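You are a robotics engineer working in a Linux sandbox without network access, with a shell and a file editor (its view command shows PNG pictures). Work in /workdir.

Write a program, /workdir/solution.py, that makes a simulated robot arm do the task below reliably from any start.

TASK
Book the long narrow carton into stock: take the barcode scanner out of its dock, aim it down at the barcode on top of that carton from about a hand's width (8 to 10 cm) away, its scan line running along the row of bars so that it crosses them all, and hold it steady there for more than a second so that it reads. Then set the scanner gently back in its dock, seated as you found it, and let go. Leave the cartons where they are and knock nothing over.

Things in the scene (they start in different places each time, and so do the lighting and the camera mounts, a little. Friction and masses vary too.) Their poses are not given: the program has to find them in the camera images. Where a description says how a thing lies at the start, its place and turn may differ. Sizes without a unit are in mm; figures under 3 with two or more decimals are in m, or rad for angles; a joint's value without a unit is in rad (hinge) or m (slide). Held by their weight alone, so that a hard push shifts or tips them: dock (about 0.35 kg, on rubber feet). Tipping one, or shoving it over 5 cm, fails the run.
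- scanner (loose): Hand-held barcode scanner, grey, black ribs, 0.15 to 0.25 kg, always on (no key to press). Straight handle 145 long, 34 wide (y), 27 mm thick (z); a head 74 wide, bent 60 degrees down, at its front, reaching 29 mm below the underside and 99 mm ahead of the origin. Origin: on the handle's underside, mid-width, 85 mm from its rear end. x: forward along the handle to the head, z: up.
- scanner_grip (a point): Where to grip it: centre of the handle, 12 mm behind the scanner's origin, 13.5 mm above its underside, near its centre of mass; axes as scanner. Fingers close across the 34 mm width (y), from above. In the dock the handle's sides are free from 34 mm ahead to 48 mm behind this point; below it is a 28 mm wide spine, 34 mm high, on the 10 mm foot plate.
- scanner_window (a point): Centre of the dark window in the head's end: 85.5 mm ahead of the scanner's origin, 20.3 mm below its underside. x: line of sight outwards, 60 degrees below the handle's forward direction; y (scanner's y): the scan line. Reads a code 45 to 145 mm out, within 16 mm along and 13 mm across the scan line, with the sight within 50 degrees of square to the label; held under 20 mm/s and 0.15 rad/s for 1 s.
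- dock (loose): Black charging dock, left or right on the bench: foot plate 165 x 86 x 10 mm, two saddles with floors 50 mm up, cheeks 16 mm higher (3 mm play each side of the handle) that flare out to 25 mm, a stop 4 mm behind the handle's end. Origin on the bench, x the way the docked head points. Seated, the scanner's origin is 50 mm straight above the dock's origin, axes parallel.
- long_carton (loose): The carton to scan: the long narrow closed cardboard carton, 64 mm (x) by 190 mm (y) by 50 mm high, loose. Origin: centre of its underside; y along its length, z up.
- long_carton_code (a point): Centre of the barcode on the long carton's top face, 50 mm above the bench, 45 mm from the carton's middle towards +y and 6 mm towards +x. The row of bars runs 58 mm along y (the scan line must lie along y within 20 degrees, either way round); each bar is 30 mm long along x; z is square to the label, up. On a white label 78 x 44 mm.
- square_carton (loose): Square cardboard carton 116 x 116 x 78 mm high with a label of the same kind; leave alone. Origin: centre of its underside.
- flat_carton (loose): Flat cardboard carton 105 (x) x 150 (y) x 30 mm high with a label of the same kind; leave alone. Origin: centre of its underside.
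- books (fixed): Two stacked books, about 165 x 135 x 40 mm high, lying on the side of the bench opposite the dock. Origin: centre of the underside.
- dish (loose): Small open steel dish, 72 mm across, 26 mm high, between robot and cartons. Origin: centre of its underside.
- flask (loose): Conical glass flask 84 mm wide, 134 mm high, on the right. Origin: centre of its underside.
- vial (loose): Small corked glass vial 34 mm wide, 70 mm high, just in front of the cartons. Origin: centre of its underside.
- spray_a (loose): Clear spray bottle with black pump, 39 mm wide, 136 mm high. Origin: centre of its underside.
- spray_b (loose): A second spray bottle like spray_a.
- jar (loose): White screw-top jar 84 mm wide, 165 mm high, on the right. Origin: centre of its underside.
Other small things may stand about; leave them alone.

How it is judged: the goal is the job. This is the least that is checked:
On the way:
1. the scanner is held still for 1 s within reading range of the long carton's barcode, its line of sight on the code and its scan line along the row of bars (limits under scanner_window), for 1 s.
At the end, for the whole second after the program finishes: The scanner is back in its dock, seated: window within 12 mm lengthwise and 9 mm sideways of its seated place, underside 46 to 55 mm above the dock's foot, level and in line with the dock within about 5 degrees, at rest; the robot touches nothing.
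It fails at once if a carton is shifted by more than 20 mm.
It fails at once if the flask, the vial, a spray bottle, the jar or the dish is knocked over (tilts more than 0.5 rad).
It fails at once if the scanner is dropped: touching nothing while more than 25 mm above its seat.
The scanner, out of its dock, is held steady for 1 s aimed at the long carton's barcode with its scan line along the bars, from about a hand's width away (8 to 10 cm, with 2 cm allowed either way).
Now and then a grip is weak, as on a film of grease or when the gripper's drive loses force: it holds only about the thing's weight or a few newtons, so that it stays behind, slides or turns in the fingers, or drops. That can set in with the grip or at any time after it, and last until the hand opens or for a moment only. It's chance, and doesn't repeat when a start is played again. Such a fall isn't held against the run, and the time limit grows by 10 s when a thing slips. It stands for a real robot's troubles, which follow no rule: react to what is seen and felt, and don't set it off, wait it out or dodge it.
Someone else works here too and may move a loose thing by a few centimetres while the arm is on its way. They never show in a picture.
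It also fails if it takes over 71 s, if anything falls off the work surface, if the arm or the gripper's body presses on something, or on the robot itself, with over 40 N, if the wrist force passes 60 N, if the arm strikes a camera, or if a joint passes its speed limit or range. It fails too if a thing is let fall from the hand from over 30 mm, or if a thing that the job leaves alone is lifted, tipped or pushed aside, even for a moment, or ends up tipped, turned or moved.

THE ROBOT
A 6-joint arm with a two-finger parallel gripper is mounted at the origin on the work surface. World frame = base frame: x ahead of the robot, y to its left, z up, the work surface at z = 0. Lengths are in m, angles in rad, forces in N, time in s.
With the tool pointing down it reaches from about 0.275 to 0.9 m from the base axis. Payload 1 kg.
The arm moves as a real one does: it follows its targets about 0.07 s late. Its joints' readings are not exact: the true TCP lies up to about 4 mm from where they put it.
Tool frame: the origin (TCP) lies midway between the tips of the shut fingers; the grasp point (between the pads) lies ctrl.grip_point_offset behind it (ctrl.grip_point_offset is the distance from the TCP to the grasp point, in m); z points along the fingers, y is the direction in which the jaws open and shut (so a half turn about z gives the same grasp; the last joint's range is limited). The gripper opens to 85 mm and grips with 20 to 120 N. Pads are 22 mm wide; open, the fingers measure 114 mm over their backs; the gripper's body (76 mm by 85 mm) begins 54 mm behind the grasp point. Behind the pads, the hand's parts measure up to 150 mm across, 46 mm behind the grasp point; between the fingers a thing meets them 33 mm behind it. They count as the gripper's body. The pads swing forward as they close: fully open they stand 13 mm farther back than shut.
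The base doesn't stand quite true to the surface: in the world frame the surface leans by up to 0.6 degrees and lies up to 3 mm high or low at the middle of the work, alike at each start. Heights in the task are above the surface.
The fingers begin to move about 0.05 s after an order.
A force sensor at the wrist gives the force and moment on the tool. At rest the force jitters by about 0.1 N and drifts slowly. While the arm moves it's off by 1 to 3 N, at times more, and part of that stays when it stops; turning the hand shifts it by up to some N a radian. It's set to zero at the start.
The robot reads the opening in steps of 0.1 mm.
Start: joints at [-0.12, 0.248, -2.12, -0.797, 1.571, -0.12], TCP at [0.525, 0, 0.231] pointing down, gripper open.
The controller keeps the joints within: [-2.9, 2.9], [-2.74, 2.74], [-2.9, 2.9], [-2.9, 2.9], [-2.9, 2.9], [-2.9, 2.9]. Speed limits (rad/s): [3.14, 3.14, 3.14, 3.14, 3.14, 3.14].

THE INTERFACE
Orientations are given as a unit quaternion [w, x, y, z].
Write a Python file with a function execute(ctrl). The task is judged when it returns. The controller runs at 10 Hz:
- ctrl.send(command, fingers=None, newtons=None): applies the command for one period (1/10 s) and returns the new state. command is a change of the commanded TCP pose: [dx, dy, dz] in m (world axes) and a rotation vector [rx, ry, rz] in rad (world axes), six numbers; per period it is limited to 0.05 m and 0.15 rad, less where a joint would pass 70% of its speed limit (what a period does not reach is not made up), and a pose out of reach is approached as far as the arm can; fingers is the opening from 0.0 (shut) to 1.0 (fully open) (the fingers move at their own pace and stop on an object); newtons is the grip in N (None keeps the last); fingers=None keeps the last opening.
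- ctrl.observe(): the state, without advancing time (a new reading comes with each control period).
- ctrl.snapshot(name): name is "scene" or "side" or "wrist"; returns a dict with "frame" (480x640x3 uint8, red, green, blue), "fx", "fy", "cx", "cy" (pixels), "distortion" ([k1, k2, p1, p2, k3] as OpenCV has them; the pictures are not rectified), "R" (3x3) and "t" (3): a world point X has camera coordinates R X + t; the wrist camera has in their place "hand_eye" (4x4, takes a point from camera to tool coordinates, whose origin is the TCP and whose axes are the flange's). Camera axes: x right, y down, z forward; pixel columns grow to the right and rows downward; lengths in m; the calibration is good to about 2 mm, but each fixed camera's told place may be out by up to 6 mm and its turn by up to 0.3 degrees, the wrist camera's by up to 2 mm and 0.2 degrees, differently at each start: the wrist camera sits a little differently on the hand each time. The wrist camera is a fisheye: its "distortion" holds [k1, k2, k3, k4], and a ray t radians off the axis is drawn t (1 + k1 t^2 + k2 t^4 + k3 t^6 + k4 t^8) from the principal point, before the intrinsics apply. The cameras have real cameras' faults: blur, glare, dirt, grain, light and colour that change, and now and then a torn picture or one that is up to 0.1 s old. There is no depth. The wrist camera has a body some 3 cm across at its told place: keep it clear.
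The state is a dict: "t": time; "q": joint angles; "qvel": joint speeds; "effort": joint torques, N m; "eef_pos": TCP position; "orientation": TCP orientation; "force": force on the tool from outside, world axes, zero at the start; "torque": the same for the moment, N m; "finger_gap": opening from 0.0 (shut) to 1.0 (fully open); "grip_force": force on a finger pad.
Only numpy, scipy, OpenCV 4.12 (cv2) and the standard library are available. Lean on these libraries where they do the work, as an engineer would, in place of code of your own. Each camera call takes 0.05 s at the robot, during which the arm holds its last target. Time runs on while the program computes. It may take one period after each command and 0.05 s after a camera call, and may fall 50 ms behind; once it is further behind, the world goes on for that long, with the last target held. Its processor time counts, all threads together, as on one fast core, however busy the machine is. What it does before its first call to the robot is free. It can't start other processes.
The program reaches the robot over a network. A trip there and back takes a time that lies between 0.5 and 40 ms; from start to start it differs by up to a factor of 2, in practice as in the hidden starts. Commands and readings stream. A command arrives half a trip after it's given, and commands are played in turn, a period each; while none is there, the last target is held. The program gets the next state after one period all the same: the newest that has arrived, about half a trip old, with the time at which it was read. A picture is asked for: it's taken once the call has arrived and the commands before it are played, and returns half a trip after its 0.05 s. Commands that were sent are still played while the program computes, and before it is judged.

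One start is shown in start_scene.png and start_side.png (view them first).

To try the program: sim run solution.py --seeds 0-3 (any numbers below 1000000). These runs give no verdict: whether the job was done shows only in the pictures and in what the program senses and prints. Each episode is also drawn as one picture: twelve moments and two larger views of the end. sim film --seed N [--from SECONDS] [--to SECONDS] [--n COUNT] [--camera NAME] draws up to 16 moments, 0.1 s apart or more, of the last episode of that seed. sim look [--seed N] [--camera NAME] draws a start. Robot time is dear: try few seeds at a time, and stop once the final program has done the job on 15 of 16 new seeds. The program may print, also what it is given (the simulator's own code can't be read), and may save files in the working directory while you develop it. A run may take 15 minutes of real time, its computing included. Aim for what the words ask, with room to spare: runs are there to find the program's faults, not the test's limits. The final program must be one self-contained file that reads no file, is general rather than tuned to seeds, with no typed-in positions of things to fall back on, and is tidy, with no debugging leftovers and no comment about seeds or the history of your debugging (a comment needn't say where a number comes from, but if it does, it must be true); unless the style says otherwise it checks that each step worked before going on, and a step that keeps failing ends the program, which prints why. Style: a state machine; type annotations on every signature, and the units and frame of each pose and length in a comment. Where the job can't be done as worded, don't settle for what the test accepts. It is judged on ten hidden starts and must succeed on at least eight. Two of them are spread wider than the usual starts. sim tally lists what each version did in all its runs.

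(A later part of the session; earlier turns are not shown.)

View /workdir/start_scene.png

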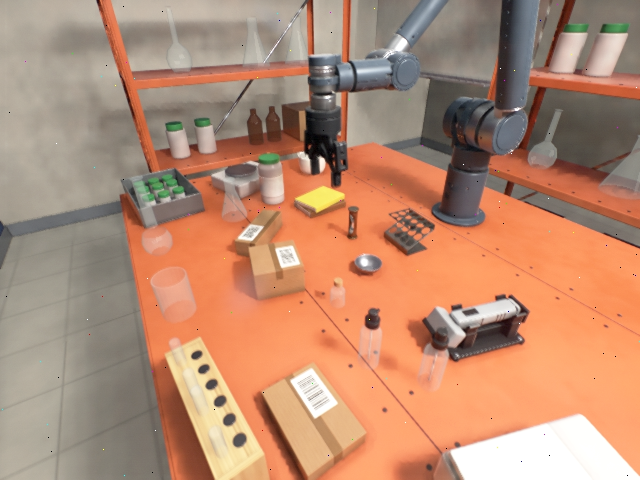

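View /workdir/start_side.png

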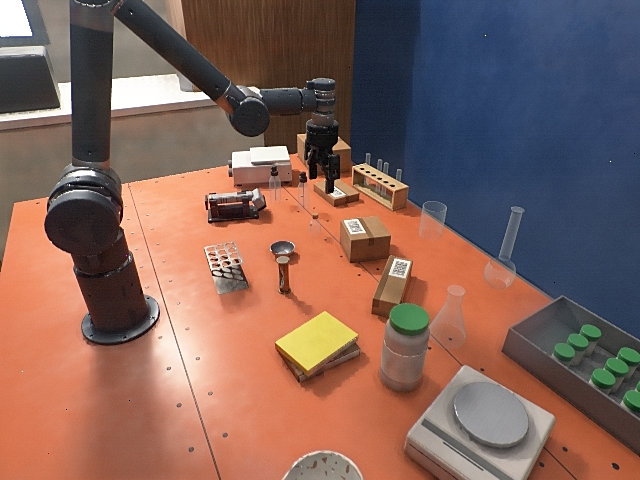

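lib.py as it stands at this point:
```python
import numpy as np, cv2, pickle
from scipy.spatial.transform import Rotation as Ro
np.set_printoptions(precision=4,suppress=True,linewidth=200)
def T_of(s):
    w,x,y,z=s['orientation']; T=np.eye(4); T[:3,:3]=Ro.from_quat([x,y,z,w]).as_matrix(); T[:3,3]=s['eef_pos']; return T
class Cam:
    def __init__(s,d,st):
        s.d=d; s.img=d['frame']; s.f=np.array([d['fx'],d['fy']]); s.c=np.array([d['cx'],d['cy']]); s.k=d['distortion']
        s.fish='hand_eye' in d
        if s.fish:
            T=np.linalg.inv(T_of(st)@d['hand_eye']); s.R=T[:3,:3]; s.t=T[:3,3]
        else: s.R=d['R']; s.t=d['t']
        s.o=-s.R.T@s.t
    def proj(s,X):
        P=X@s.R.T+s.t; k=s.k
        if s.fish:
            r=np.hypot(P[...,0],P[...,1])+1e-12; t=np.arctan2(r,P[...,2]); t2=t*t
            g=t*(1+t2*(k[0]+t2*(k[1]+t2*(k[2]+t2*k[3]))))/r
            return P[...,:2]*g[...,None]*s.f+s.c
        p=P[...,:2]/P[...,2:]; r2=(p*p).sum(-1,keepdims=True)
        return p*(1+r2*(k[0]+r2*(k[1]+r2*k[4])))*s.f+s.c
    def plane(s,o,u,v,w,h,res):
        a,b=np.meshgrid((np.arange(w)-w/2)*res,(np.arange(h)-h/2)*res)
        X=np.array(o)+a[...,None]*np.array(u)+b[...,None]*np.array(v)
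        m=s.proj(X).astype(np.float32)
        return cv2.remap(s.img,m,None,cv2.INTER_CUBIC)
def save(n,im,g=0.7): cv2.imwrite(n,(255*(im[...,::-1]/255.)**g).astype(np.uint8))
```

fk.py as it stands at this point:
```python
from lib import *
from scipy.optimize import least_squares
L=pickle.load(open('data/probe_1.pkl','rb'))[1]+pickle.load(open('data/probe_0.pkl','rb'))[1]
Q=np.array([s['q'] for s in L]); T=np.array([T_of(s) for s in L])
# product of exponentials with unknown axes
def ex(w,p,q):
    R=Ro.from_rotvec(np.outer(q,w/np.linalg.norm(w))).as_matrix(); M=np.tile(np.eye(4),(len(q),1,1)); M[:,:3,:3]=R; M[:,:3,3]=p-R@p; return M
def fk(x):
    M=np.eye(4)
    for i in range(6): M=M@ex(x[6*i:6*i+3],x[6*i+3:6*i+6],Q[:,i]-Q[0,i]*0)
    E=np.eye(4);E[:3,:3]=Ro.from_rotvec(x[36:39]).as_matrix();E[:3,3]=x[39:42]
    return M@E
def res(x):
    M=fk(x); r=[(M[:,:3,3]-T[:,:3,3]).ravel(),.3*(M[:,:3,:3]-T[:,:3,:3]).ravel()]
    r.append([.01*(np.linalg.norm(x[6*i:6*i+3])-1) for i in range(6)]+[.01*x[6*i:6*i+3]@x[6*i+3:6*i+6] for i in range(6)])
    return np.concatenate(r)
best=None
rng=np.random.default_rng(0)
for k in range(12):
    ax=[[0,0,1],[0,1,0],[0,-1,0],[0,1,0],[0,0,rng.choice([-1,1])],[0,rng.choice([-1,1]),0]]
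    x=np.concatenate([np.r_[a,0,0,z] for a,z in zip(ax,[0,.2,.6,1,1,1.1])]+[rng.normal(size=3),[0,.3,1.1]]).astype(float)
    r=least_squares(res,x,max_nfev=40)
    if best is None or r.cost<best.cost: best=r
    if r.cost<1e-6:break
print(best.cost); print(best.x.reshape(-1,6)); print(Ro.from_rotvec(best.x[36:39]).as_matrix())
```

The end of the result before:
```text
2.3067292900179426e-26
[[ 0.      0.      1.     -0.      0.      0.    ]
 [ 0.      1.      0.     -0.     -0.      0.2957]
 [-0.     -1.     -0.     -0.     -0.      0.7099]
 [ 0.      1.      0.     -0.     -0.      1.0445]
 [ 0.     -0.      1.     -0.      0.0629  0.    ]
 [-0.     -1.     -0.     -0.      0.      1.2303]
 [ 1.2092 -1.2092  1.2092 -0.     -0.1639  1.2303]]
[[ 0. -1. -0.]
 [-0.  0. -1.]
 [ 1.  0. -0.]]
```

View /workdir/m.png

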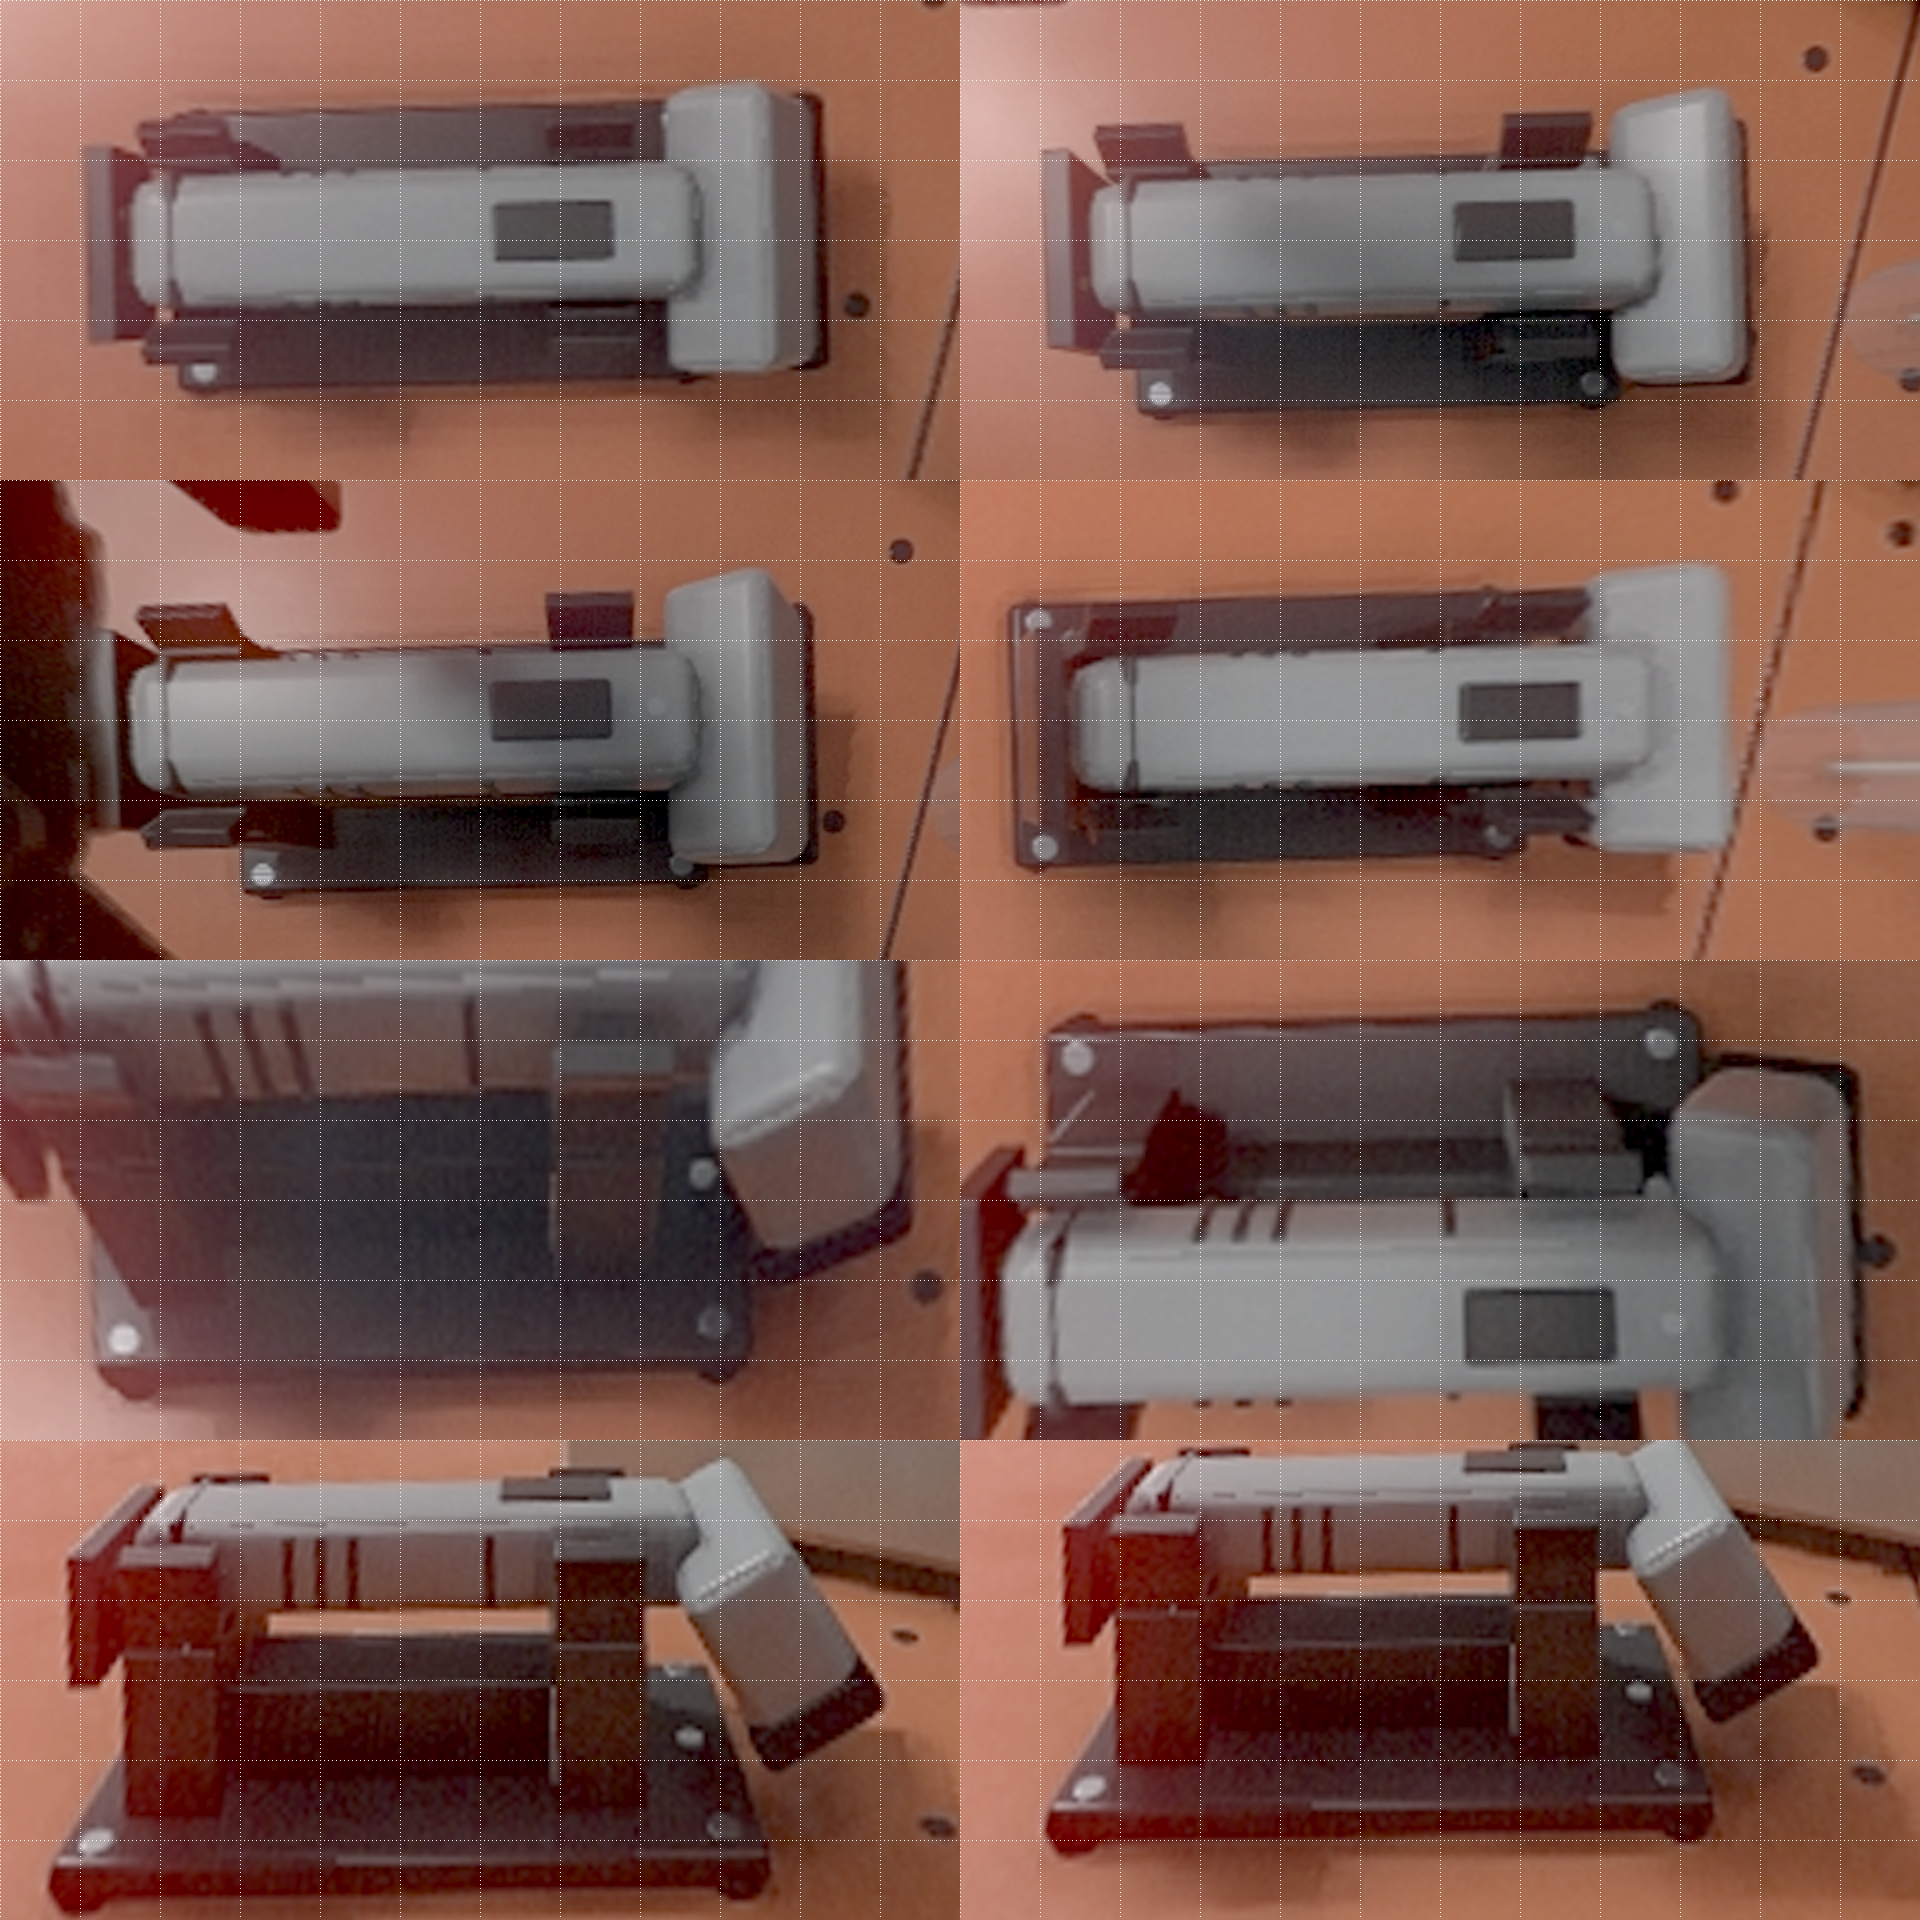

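```bash
cd /workdir; sed -i 's/^print(best.cost); print/np.set_printoptions(precision=6);print(best.cost); print/' fk.py; python3 fk.py | head -8
cat > vis.py <<'E'
from __future__ import annotations

from dataclasses import dataclass, field
from enum import Enum, IntEnum, auto
from itertools import product
from typing import Any, Callable, Iterable, NamedTuple, Optional, Sequence

import cv2
import numpy as np
from scipy.spatial.transform import Rotation

Array = np.ndarray
Pose = np.ndarray  # 4 x 4 rigid transform, translation in m
MM = 1e-3
DEG = np.pi / 180


# ---------------------------------------------------------------- poses

def make_pose(position: Sequence[float] = (0, 0, 0), rotvec: Sequence[float] = (0, 0, 0)) -> Pose:
    """Pose from a position (m) and a rotation vector (rad), both in the parent frame."""
    pose = np.eye(4)
    pose[:3, :3] = cv2.Rodrigues(np.array(rotvec, float))[0]
    pose[:3, 3] = position
    return pose


def inverse(pose: Pose) -> Pose:
    result = np.eye(4)
    result[:3, :3] = pose[:3, :3].T
    result[:3, 3] = -pose[:3, :3].T @ pose[:3, 3]
    return result


def transform(pose: Pose, points: Array) -> Array:
    return points @ pose[:3, :3].T + pose[:3, 3]


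def rotvec_of(matrix: Array) -> Array:
    return Rotation.from_matrix(matrix[:3, :3]).as_rotvec()


def offset(start: Pose, end: Pose) -> Array:
    """Shift (m) and rotation vector (rad) from start to end, in the axes of start."""
    relative = inverse(start) @ end
    return np.r_[relative[:3, 3], rotvec_of(relative)]


def near(a: Pose, b: Pose, distance: float, angle: float) -> bool:
    """Whether two poses agree within a distance (m) and an angle (rad)."""
    gap = offset(a, b)
    return bool(np.linalg.norm(gap[:3]) <= distance and np.linalg.norm(gap[3:]) <= angle)


def unit(vectors: Array) -> Array:
    return vectors / (np.linalg.norm(vectors, axis=-1, keepdims=True) + 1e-12)


# ---------------------------------------------------------------- shapes

class Shade(IntEnum):
    BENCH = 0
    BLACK = 1
    GREY = 2
    CARDBOARD = 3
    WHITE = 4


class Box(NamedTuple):
    pose: Pose     # centre and axes in the thing's frame
    half: Array    # half sizes, m
    radius: float  # rounding of the edges, m
    shade: Shade


def box(x: tuple[float, float], y: tuple[float, float], z: tuple[float, float], shade: Shade,
        radius: float = 0.0, frame: Pose = np.eye(4)) -> Box:
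    """Box from its extents and edge radius in mm, along the axes of frame."""
    low, high = np.sort(np.array([x, y, z], float)).T * MM
    return Box(frame @ make_pose((low + high) / 2), (high - low) / 2, radius * MM, shade)


class Shape:
    """A thing made of rounded boxes, with points sampled along their edges (thing's frame, m)."""

    def __init__(self, boxes: Sequence[Box], spacing: float = 3 * MM) -> None:
        self.boxes = list(boxes)
        self.axes = np.array([b.pose[:3, :3] for b in boxes])
        self.centres = np.array([b.pose[:3, 3] for b in boxes])
        self.halves = np.array([b.half for b in boxes])
        self.radii = np.array([b.radius for b in boxes])
        self.shades = np.array([b.shade for b in boxes])
        points, frames, owners = [], [], []
        for (index, b), k, u, v in product(enumerate(boxes), range(3), (-1, 1), (-1, 1)):
            i, j = (k + 1) % 3, (k + 2) % 3
            core, axes = b.half - b.radius, b.pose[:3, :3].T
            count = int(round(2 * core[k] / spacing))
            for s in (np.arange(count) + 0.5) / max(count, 1) * 2 - 1:
                points.append(b.pose[:3, 3] + s * core[k] * axes[k] + u * core[i] * axes[i] + v * core[j] * axes[j])
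                frames.append([axes[k], u * axes[i], v * axes[j]])
                owners.append(index)
        self.points = np.array(points)
        self.frames = np.array(frames)  # per point: the edge's direction and its two faces' normals
        self.owners = np.array(owners)

    def shade_seen(self, eye: Array, points: Array, ignore: Optional[Array] = None) -> Array:
        """Shade first met by the ray from the eye through each point, ignoring one box per ray."""
        origin = np.einsum("bji,bj->bi", self.axes, eye - self.centres)[:, None]
        rays = (points - eye) @ self.axes + 1e-12
        halves = (self.halves - 0.25 * self.radii[:, None])[:, None]
        a, b = (-halves - origin) / rays, (halves - origin) / rays
        enter, leave = np.minimum(a, b).max(2), np.maximum(a, b).min(2)
        enter[enter > leave] = np.inf
        if ignore is not None:
            enter[ignore, np.arange(len(points))] = np.inf
        return np.where(np.isfinite(enter.min(0)), self.shades[enter.argmin(0)], Shade.BENCH)

    def contour(self, eye: Array) -> tuple[Array, Array, Array, Array]:
        """Visible borders between shades: points, edge directions, outward directions, colour steps."""
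        rays = self.points - eye
        facing = np.einsum("nki,ni->nk", self.frames[:, 1:], rays)
        rim = facing[:, 0] * facing[:, 1] < 0
        frames, owners = self.frames[rim], self.owners[rim]
        outward = unit(np.cross(frames[:, 0], rays[rim]))
        outward *= np.sign(np.einsum("nki,ni->n", frames[:, 1:], outward))[:, None]
        points = self.points[rim] + self.radii[owners, None] * outward
        inside = self.shade_seen(eye, points - 1.5 * MM * outward)
        outside = self.shade_seen(eye, points + 1.5 * MM * outward, owners)
        keep = (inside == self.shades[owners]) & (inside != outside)
        return points[keep], frames[keep, 0], outward[keep], COLOUR_STEP[inside[keep], outside[keep]]


def colour_steps() -> Array:
    """Weights on red, green and blue that rise across a border from one shade to another."""
    steps = np.zeros((len(Shade), len(Shade), 3))
    for a, b, weights in ((Shade.BLACK, Shade.BENCH, (0.8, 0.2, 0.0)),
                          (Shade.BLACK, Shade.GREY, (0.2, 0.4, 0.4)),
                          (Shade.GREY, Shade.BENCH, (1.0, -0.3, -0.7)),
                          (Shade.CARDBOARD, Shade.BENCH, (1.8, -2.2, 0.0)),
                          (Shade.CARDBOARD, Shade.WHITE, (0.0, 0.3, 0.9))):
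        steps[a, b], steps[b, a] = weights, np.negative(weights)
    return steps


COLOUR_STEP = colour_steps()

# Frames on the scanner, in the scanner's frame (m, rad).
GRIP = make_pose((-12 * MM, 0, 13.5 * MM))
WINDOW = make_pose((85.5 * MM, 0, -20.3 * MM), (0, 60 * DEG, 0))
SEAT = make_pose((0, 0, 50 * MM))                # the seated scanner in the dock's frame, m
CODE = make_pose((6 * MM, 45 * MM, 50 * MM))     # the barcode in the long carton's frame, m
E
cat > model0.py <<'E'
from vis import *
P0=dict(hr=-85,hf=62,hrad=5,ht=27,bx0=7,bx1=37,by=7.5,bz=28,hl=48,hh=16,hw=37,hrad2=4,bz0=-7,bz1=0.5,bw=37.5,bh=16.5,
 px0=-94.5,px1=70.5,pz0=3,sy=26,fy0=24,fy1=30,fz=75,sx0=-95,sx1=-89,sw=24,sz0=40,sz1=78,s1=22,s2=44,s3=-82,s4=-60)
def scanner(p):
    return [box((p['hr'],p['hf']),(-17,17),(0,p['ht']),Shade.GREY,p['hrad']),
      box((p['bx0'],p['bx1']),(-p['by'],p['by']),(p['bz']-1,p['bz']),Shade.BLACK),
      box((-p['hl'],-3),(-p['hw'],p['hw']),(-p['hh'],p['hh']),Shade.GREY,p['hrad2'],WINDOW),
      box((p['bz0'],p['bz1']),(-p['bw'],p['bw']),(-p['bh'],p['bh']),Shade.BLACK,1.5,WINDOW)]
def dock(p):
    B=Shade.BLACK
    l=[box((p['px0'],p['px1']),(-43,43),(p['pz0'],10),B,1),box((-60,22),(-14,14),(10,44),B),box((p['sx0'],p['sx1']),(-p['sw'],p['sw']),(p['sz0'],p['sz1']),B)]
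    for x in ((p['s1'],p['s2']),(p['s3'],p['s4'])):
        l.append(box(x,(-p['sy'],p['sy']),(10,50),B))
        for s in (-1,1):
            l+=[box(x,(s*20,s*p['sy']),(50,66),B),box(x,(s*p['fy0'],s*p['fy1']),(66,p['fz']),B)]
    return l
def docked(p): return dock(p)+[b._replace(pose=SEAT@b.pose) for b in scanner(p)]
E
cat >> vis.py <<'E'


# ---------------------------------------------------------------- pictures

class View:
    """One wrist-camera picture with the camera's pose and a mask of what the hand hides."""

    def __init__(self, shot: dict[str, Any], tool: Pose, gap: float) -> None:
        """tool: TCP pose in the world; gap: finger opening, m."""
        self.image = cv2.GaussianBlur(shot["frame"].astype(np.float32), (0, 0), 0.7)
        self.focal = np.array([shot["fx"], shot["fy"]])   # pixels
        self.centre = np.array([shot["cx"], shot["cy"]])  # pixels
        self.distortion = np.r_[np.asarray(shot["distortion"])[::-1], 1.0]
        self.tool = tool
        self.camera = tool @ shot["hand_eye"]  # camera in the world
        self.from_world = inverse(self.camera)
        self.clear = np.zeros(self.image.shape[:2], np.uint8)
        self.clear[4:-4, 4:-4] = 1
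        self.hide(hand_boxes(gap), tool)

    def project(self, points: Array) -> Array:
        """Pixels of world points (m) through the fisheye lens."""
        local = transform(self.from_world, points)
        radius = np.hypot(local[..., 0], local[..., 1]) + 1e-12
        angle = np.minimum(np.arctan2(radius, local[..., 2]), 1.7)
        scale = angle * np.polyval(self.distortion, angle ** 2) / radius
        return local[..., :2] * scale[..., None] * self.focal + self.centre

    def hide(self, boxes: Iterable[Box], pose: Pose) -> None:
        """Mask the pixels covered by the boxes of a thing at a world pose."""
        lattice = np.array(list(product((-1, 0, 1), repeat=3)))
        for b in boxes:
            pixels = self.project(transform(pose @ b.pose, lattice * (b.half + 2 * MM)))
            cv2.fillConvexPoly(self.clear, cv2.convexHull(pixels.astype(np.int32)), 0)

    def colours(self, pixels: Array) -> Array:
        return cv2.remap(self.image, pixels.astype(np.float32), None, cv2.INTER_LINEAR,
                         borderMode=cv2.BORDER_REPLICATE)

    def is_clear(self, pixels: Array) -> Array:
        return cv2.remap(self.clear, pixels.astype(np.float32), None, cv2.INTER_NEAREST) > 0


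def hand_boxes(gap: float) -> list[Box]:
    """The hand's outline in the tool frame, for a finger opening in m."""
    inner = gap / MM / 2
    tip = -13 * (gap / 0.085) ** 2
    boxes = [box((-38, 38), (-43, 43), (-140, -73), Shade.BLACK)]
    for side in (-1, 1):
        boxes += [box((-11, 11), (side * inner, side * (inner + 14)), (tip - 45, tip), Shade.BLACK),
                  box((-18, 18), (side * 10, side * (inner + 42)), (-100, tip - 42), Shade.BLACK)]
    return boxes


class Fit(NamedTuple):
    pose: Pose      # the thing in the world
    support: float  # share of the visible contour that lies on a matching edge
    count: int      # visible contour points


def edge_offsets(view: View, shape: Shape, pose: Pose, reach: int) -> tuple[Array, Array, Array]:
    """Look for each contour point's edge within reach (pixels) along its normal.

    Returns the distances to the edges (pixels), their strengths (0 to 1) and the
    distances' Jacobian for a shift (m) and turn (rad) of the thing in its own axes.
    """
    points, along, outward, steps = shape.contour(transform(inverse(pose), view.camera[:3, 3]))
    h = 1e-4
    probes = np.concatenate([points[None], points + h * np.eye(3)[:, None]])
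    pixels = view.project(transform(pose, probes))
    keep = view.is_clear(pixels[:1])[0] if len(points) else np.zeros(0, bool)
    if not keep.any():
        return np.zeros(0), np.zeros(0), np.zeros((0, 6))
    points, along, outward, steps, pixels = points[keep], along[keep], outward[keep], steps[keep], pixels[:, keep]
    slope = ((pixels[1:] - pixels[0]) / h).transpose(1, 0, 2)
    tangent = unit(np.einsum("ni,nij->nj", along, slope))
    normal = tangent[:, ::-1] * (1, -1)
    normal *= np.sign(np.einsum("ni,nij,nj->n", outward, slope, normal))[:, None]
    shifts = np.arange(-reach - 2, reach + 3)
    line = pixels[0][:, None] + shifts[:, None] * normal[:, None]
    profile = sum(view.colours(line + side * tangent[:, None]) for side in (-1, 0, 1)) / 3
    level = np.einsum("nsc,nc->ns", profile, steps) / (profile.mean((1, 2))[:, None] + 8)
    rise = level[:, 2:] - level[:, :-2]
    inner = rise[:, 1:-1]
    peaks = np.where((inner >= rise[:, :-2]) & (inner >= rise[:, 2:]), inner, 0)
    best = (peaks * np.exp(-0.5 * (shifts[2:-2] / reach) ** 2)).argmax(1)
    rows = np.arange(len(best))
    before, top, after = rise[rows, best], rise[rows, best + 1], rise[rows, best + 2]
    fraction = np.clip(0.5 * (after - before) / np.maximum(2 * top - before - after, 1e-6), -0.5, 0.5)
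    gradient = np.einsum("nij,nj->ni", slope, normal)
    strength = np.clip((peaks[rows, best] - 0.04) / 0.08, 0, 1)
    return best - reach + fraction, strength, np.c_[gradient, np.cross(points, gradient)]


def fit_shape(views: Sequence[View], shape: Shape, guess: Pose, sigma: Array,
              reaches: Sequence[int] = (9, 7, 5, 4, 3, 3)) -> Fit:
    """Move a shape until its contour lies on the pictures' edges.

    sigma: how far the thing may be from the guess, along (m) and about (rad) its own axes.
    """
    pose = guess
    for reach in reaches:
        distance, strength, jacobian = map(np.concatenate, zip(*(edge_offsets(v, shape, pose, reach) for v in views)))
        if len(distance) < 20:
            return Fit(pose, 0.0, len(distance))
        drift, step = offset(pose, guess), np.zeros(6)
        for _ in range(4):
            residual = distance - jacobian @ step
            weighted = jacobian.T * strength / (1 + (3 * residual / reach) ** 2) ** 2 / EDGE_NOISE ** 2
            step = np.linalg.solve(weighted @ jacobian + np.diag(sigma ** -2.0), weighted @ distance + drift / sigma ** 2)
        pose = pose @ make_pose(step[:3], step[3:])
    support = np.mean(strength * np.exp(-0.5 * ((distance - jacobian @ step) / 1.5) ** 2))
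    return Fit(pose, float(support), len(distance))


EDGE_NOISE = 2.0  # pixels
E
cat > dv.py <<'E'
from lib import *
import vis
def mkview(r): n,d,s=r; v=vis.View(d,T_of(s),s['finger_gap']*.085); v.raw=d['frame']; return v
def overlay(v,items,size=480,half=None,crop=True):
    allp=[]
    for sh,T in items:
        p=sh.contour(vis.transform(vis.inverse(T),v.camera[:3,3]))[0]; allp.append(v.project(vis.transform(T,p)))
    im=(255*(v.raw/255.)**.6).astype(np.uint8); im[v.clear==0]=im[v.clear==0]//2+np.array([0,0,80],np.uint8)
    a=np.vstack(allp); c=(a.min(0)+a.max(0))/2; h=half or (a.max(0)-a.min(0)).max()/2+12
    if not crop: c=np.array([320,240]);h=320
    k=size/2/h; M=np.array([[k,0,size/2-k*c[0]],[0,k,size/2-k*c[1]]]); o=cv2.warpAffine(im,M,(size,size),flags=cv2.INTER_CUBIC)
    for px,col in zip(allp,[(0,255,0),(0,255,255),(255,255,0),(255,0,255)]):
        for q in px: cv2.circle(o,tuple(np.round((q@M[:,:2].T+M[:,2])*16).astype(int)),16,col,-1,cv2.LINE_AA,4)
    return o
def sheet(ims,n=4,name='m.png'):
    ims=list(ims)+[ims[0]*0]*(-len(ims)%n)
    cv2.imwrite(name,np.vstack([np.hstack(ims[i:i+n]) for i in range(0,len(ims),n)])[...,::-1])
E
cat > t1.py <<'E'
from dv import *
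from model0 import *
import time
rec,log=pickle.load(open('data/probe_1.pkl','rb'))
V=[mkview(r) for r in rec[:8]]
S=Shape(docked(P0)); T=make_pose((.471,.392,0),(0,0,np.radians(15)))
sig=np.array([.02,.02,.004,.01,.01,.1])
t=time.time();f=fit_shape(V,S,T,sig);print(time.time()-t,f.support,offset(np.eye(4),f.pose))
ims=[]
for v in V:
    g=fit_shape([v],S,f.pose,sig); print(g.support,g.count,offset(f.pose,g.pose)*[1e3,1e3,1e3,57,57,57]); ims.append(overlay(v,[(S,g.pose)],640))
v=mkview(rec[12]); Ss=Shape(scanner(P0)); g=fit_shape([v],Ss,v.tool@make_pose((0,0,-.0187-.009),(np.pi,0,0))@inverse(GRIP),np.array([.01,.003,.01,.02,.2,.05]),(20,14,9,7,5,3,3));print(g.support,offset(v.tool@make_pose((0,0,-.0187),(np.pi,0,0)),g.pose@GRIP)); ims.append(overlay(v,[(Ss,g.pose)],640,crop=True))
sheet(ims,3)
E
python3 t1.py
```

View /workdir/m.png

```text
2.3067292900179426e-26
[[ 0.       0.       1.      -0.       0.       0.     ]
 [ 0.       1.       0.      -0.      -0.       0.29574]
 [-0.      -1.      -0.      -0.      -0.       0.70994]
 [ 0.       1.       0.      -0.      -0.       1.0445 ]
 [ 0.      -0.       1.      -0.       0.06291  0.     ]
 [-0.      -1.      -0.      -0.       0.       1.23035]
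 [ 1.2092  -1.2092   1.2092  -0.      -0.16386  1.23035]]
0.2402937412261963 0.7999677884976952 [ 0.4712  0.3939  0.0013  0.0062 -0.0069  0.266 ]
0.9048176857305478 385 [ 0.0871  0.3553 -1.2416  0.0708  0.2084  0.0319]
0.7522433692803641 366 [ 0.4975 -0.9455  1.5747 -0.2329 -0.0117  0.6645]
0.8107780972698914 371 [ 0.2956 -2.3847  1.3431  0.0108  0.0531  0.3405]
0.8810726048660693 399 [-0.4351  0.1906 -1.3397  0.0767  0.1434  0.1068]
0.8375609451209813 404 [-0.1553  0.2919 -1.0316  0.2056 -0.0807 -0.1913]
0.7707039735795961 296 [-0.6189 -0.0067 -0.2932 -0.1444  0.1935 -0.4693]
0.8363100091140238 362 [ 0.5041 -0.3566  0.4873 -0.0019 -0.3794  0.0121]
0.8160290198701826 267 [-0.9925  0.0399 -1.105  -0.2152  0.0531 -0.1545]
0.6105740341617732 [ 0.0105  0.0039 -0.0021 -0.0182 -0.0306  0.006 ]
```

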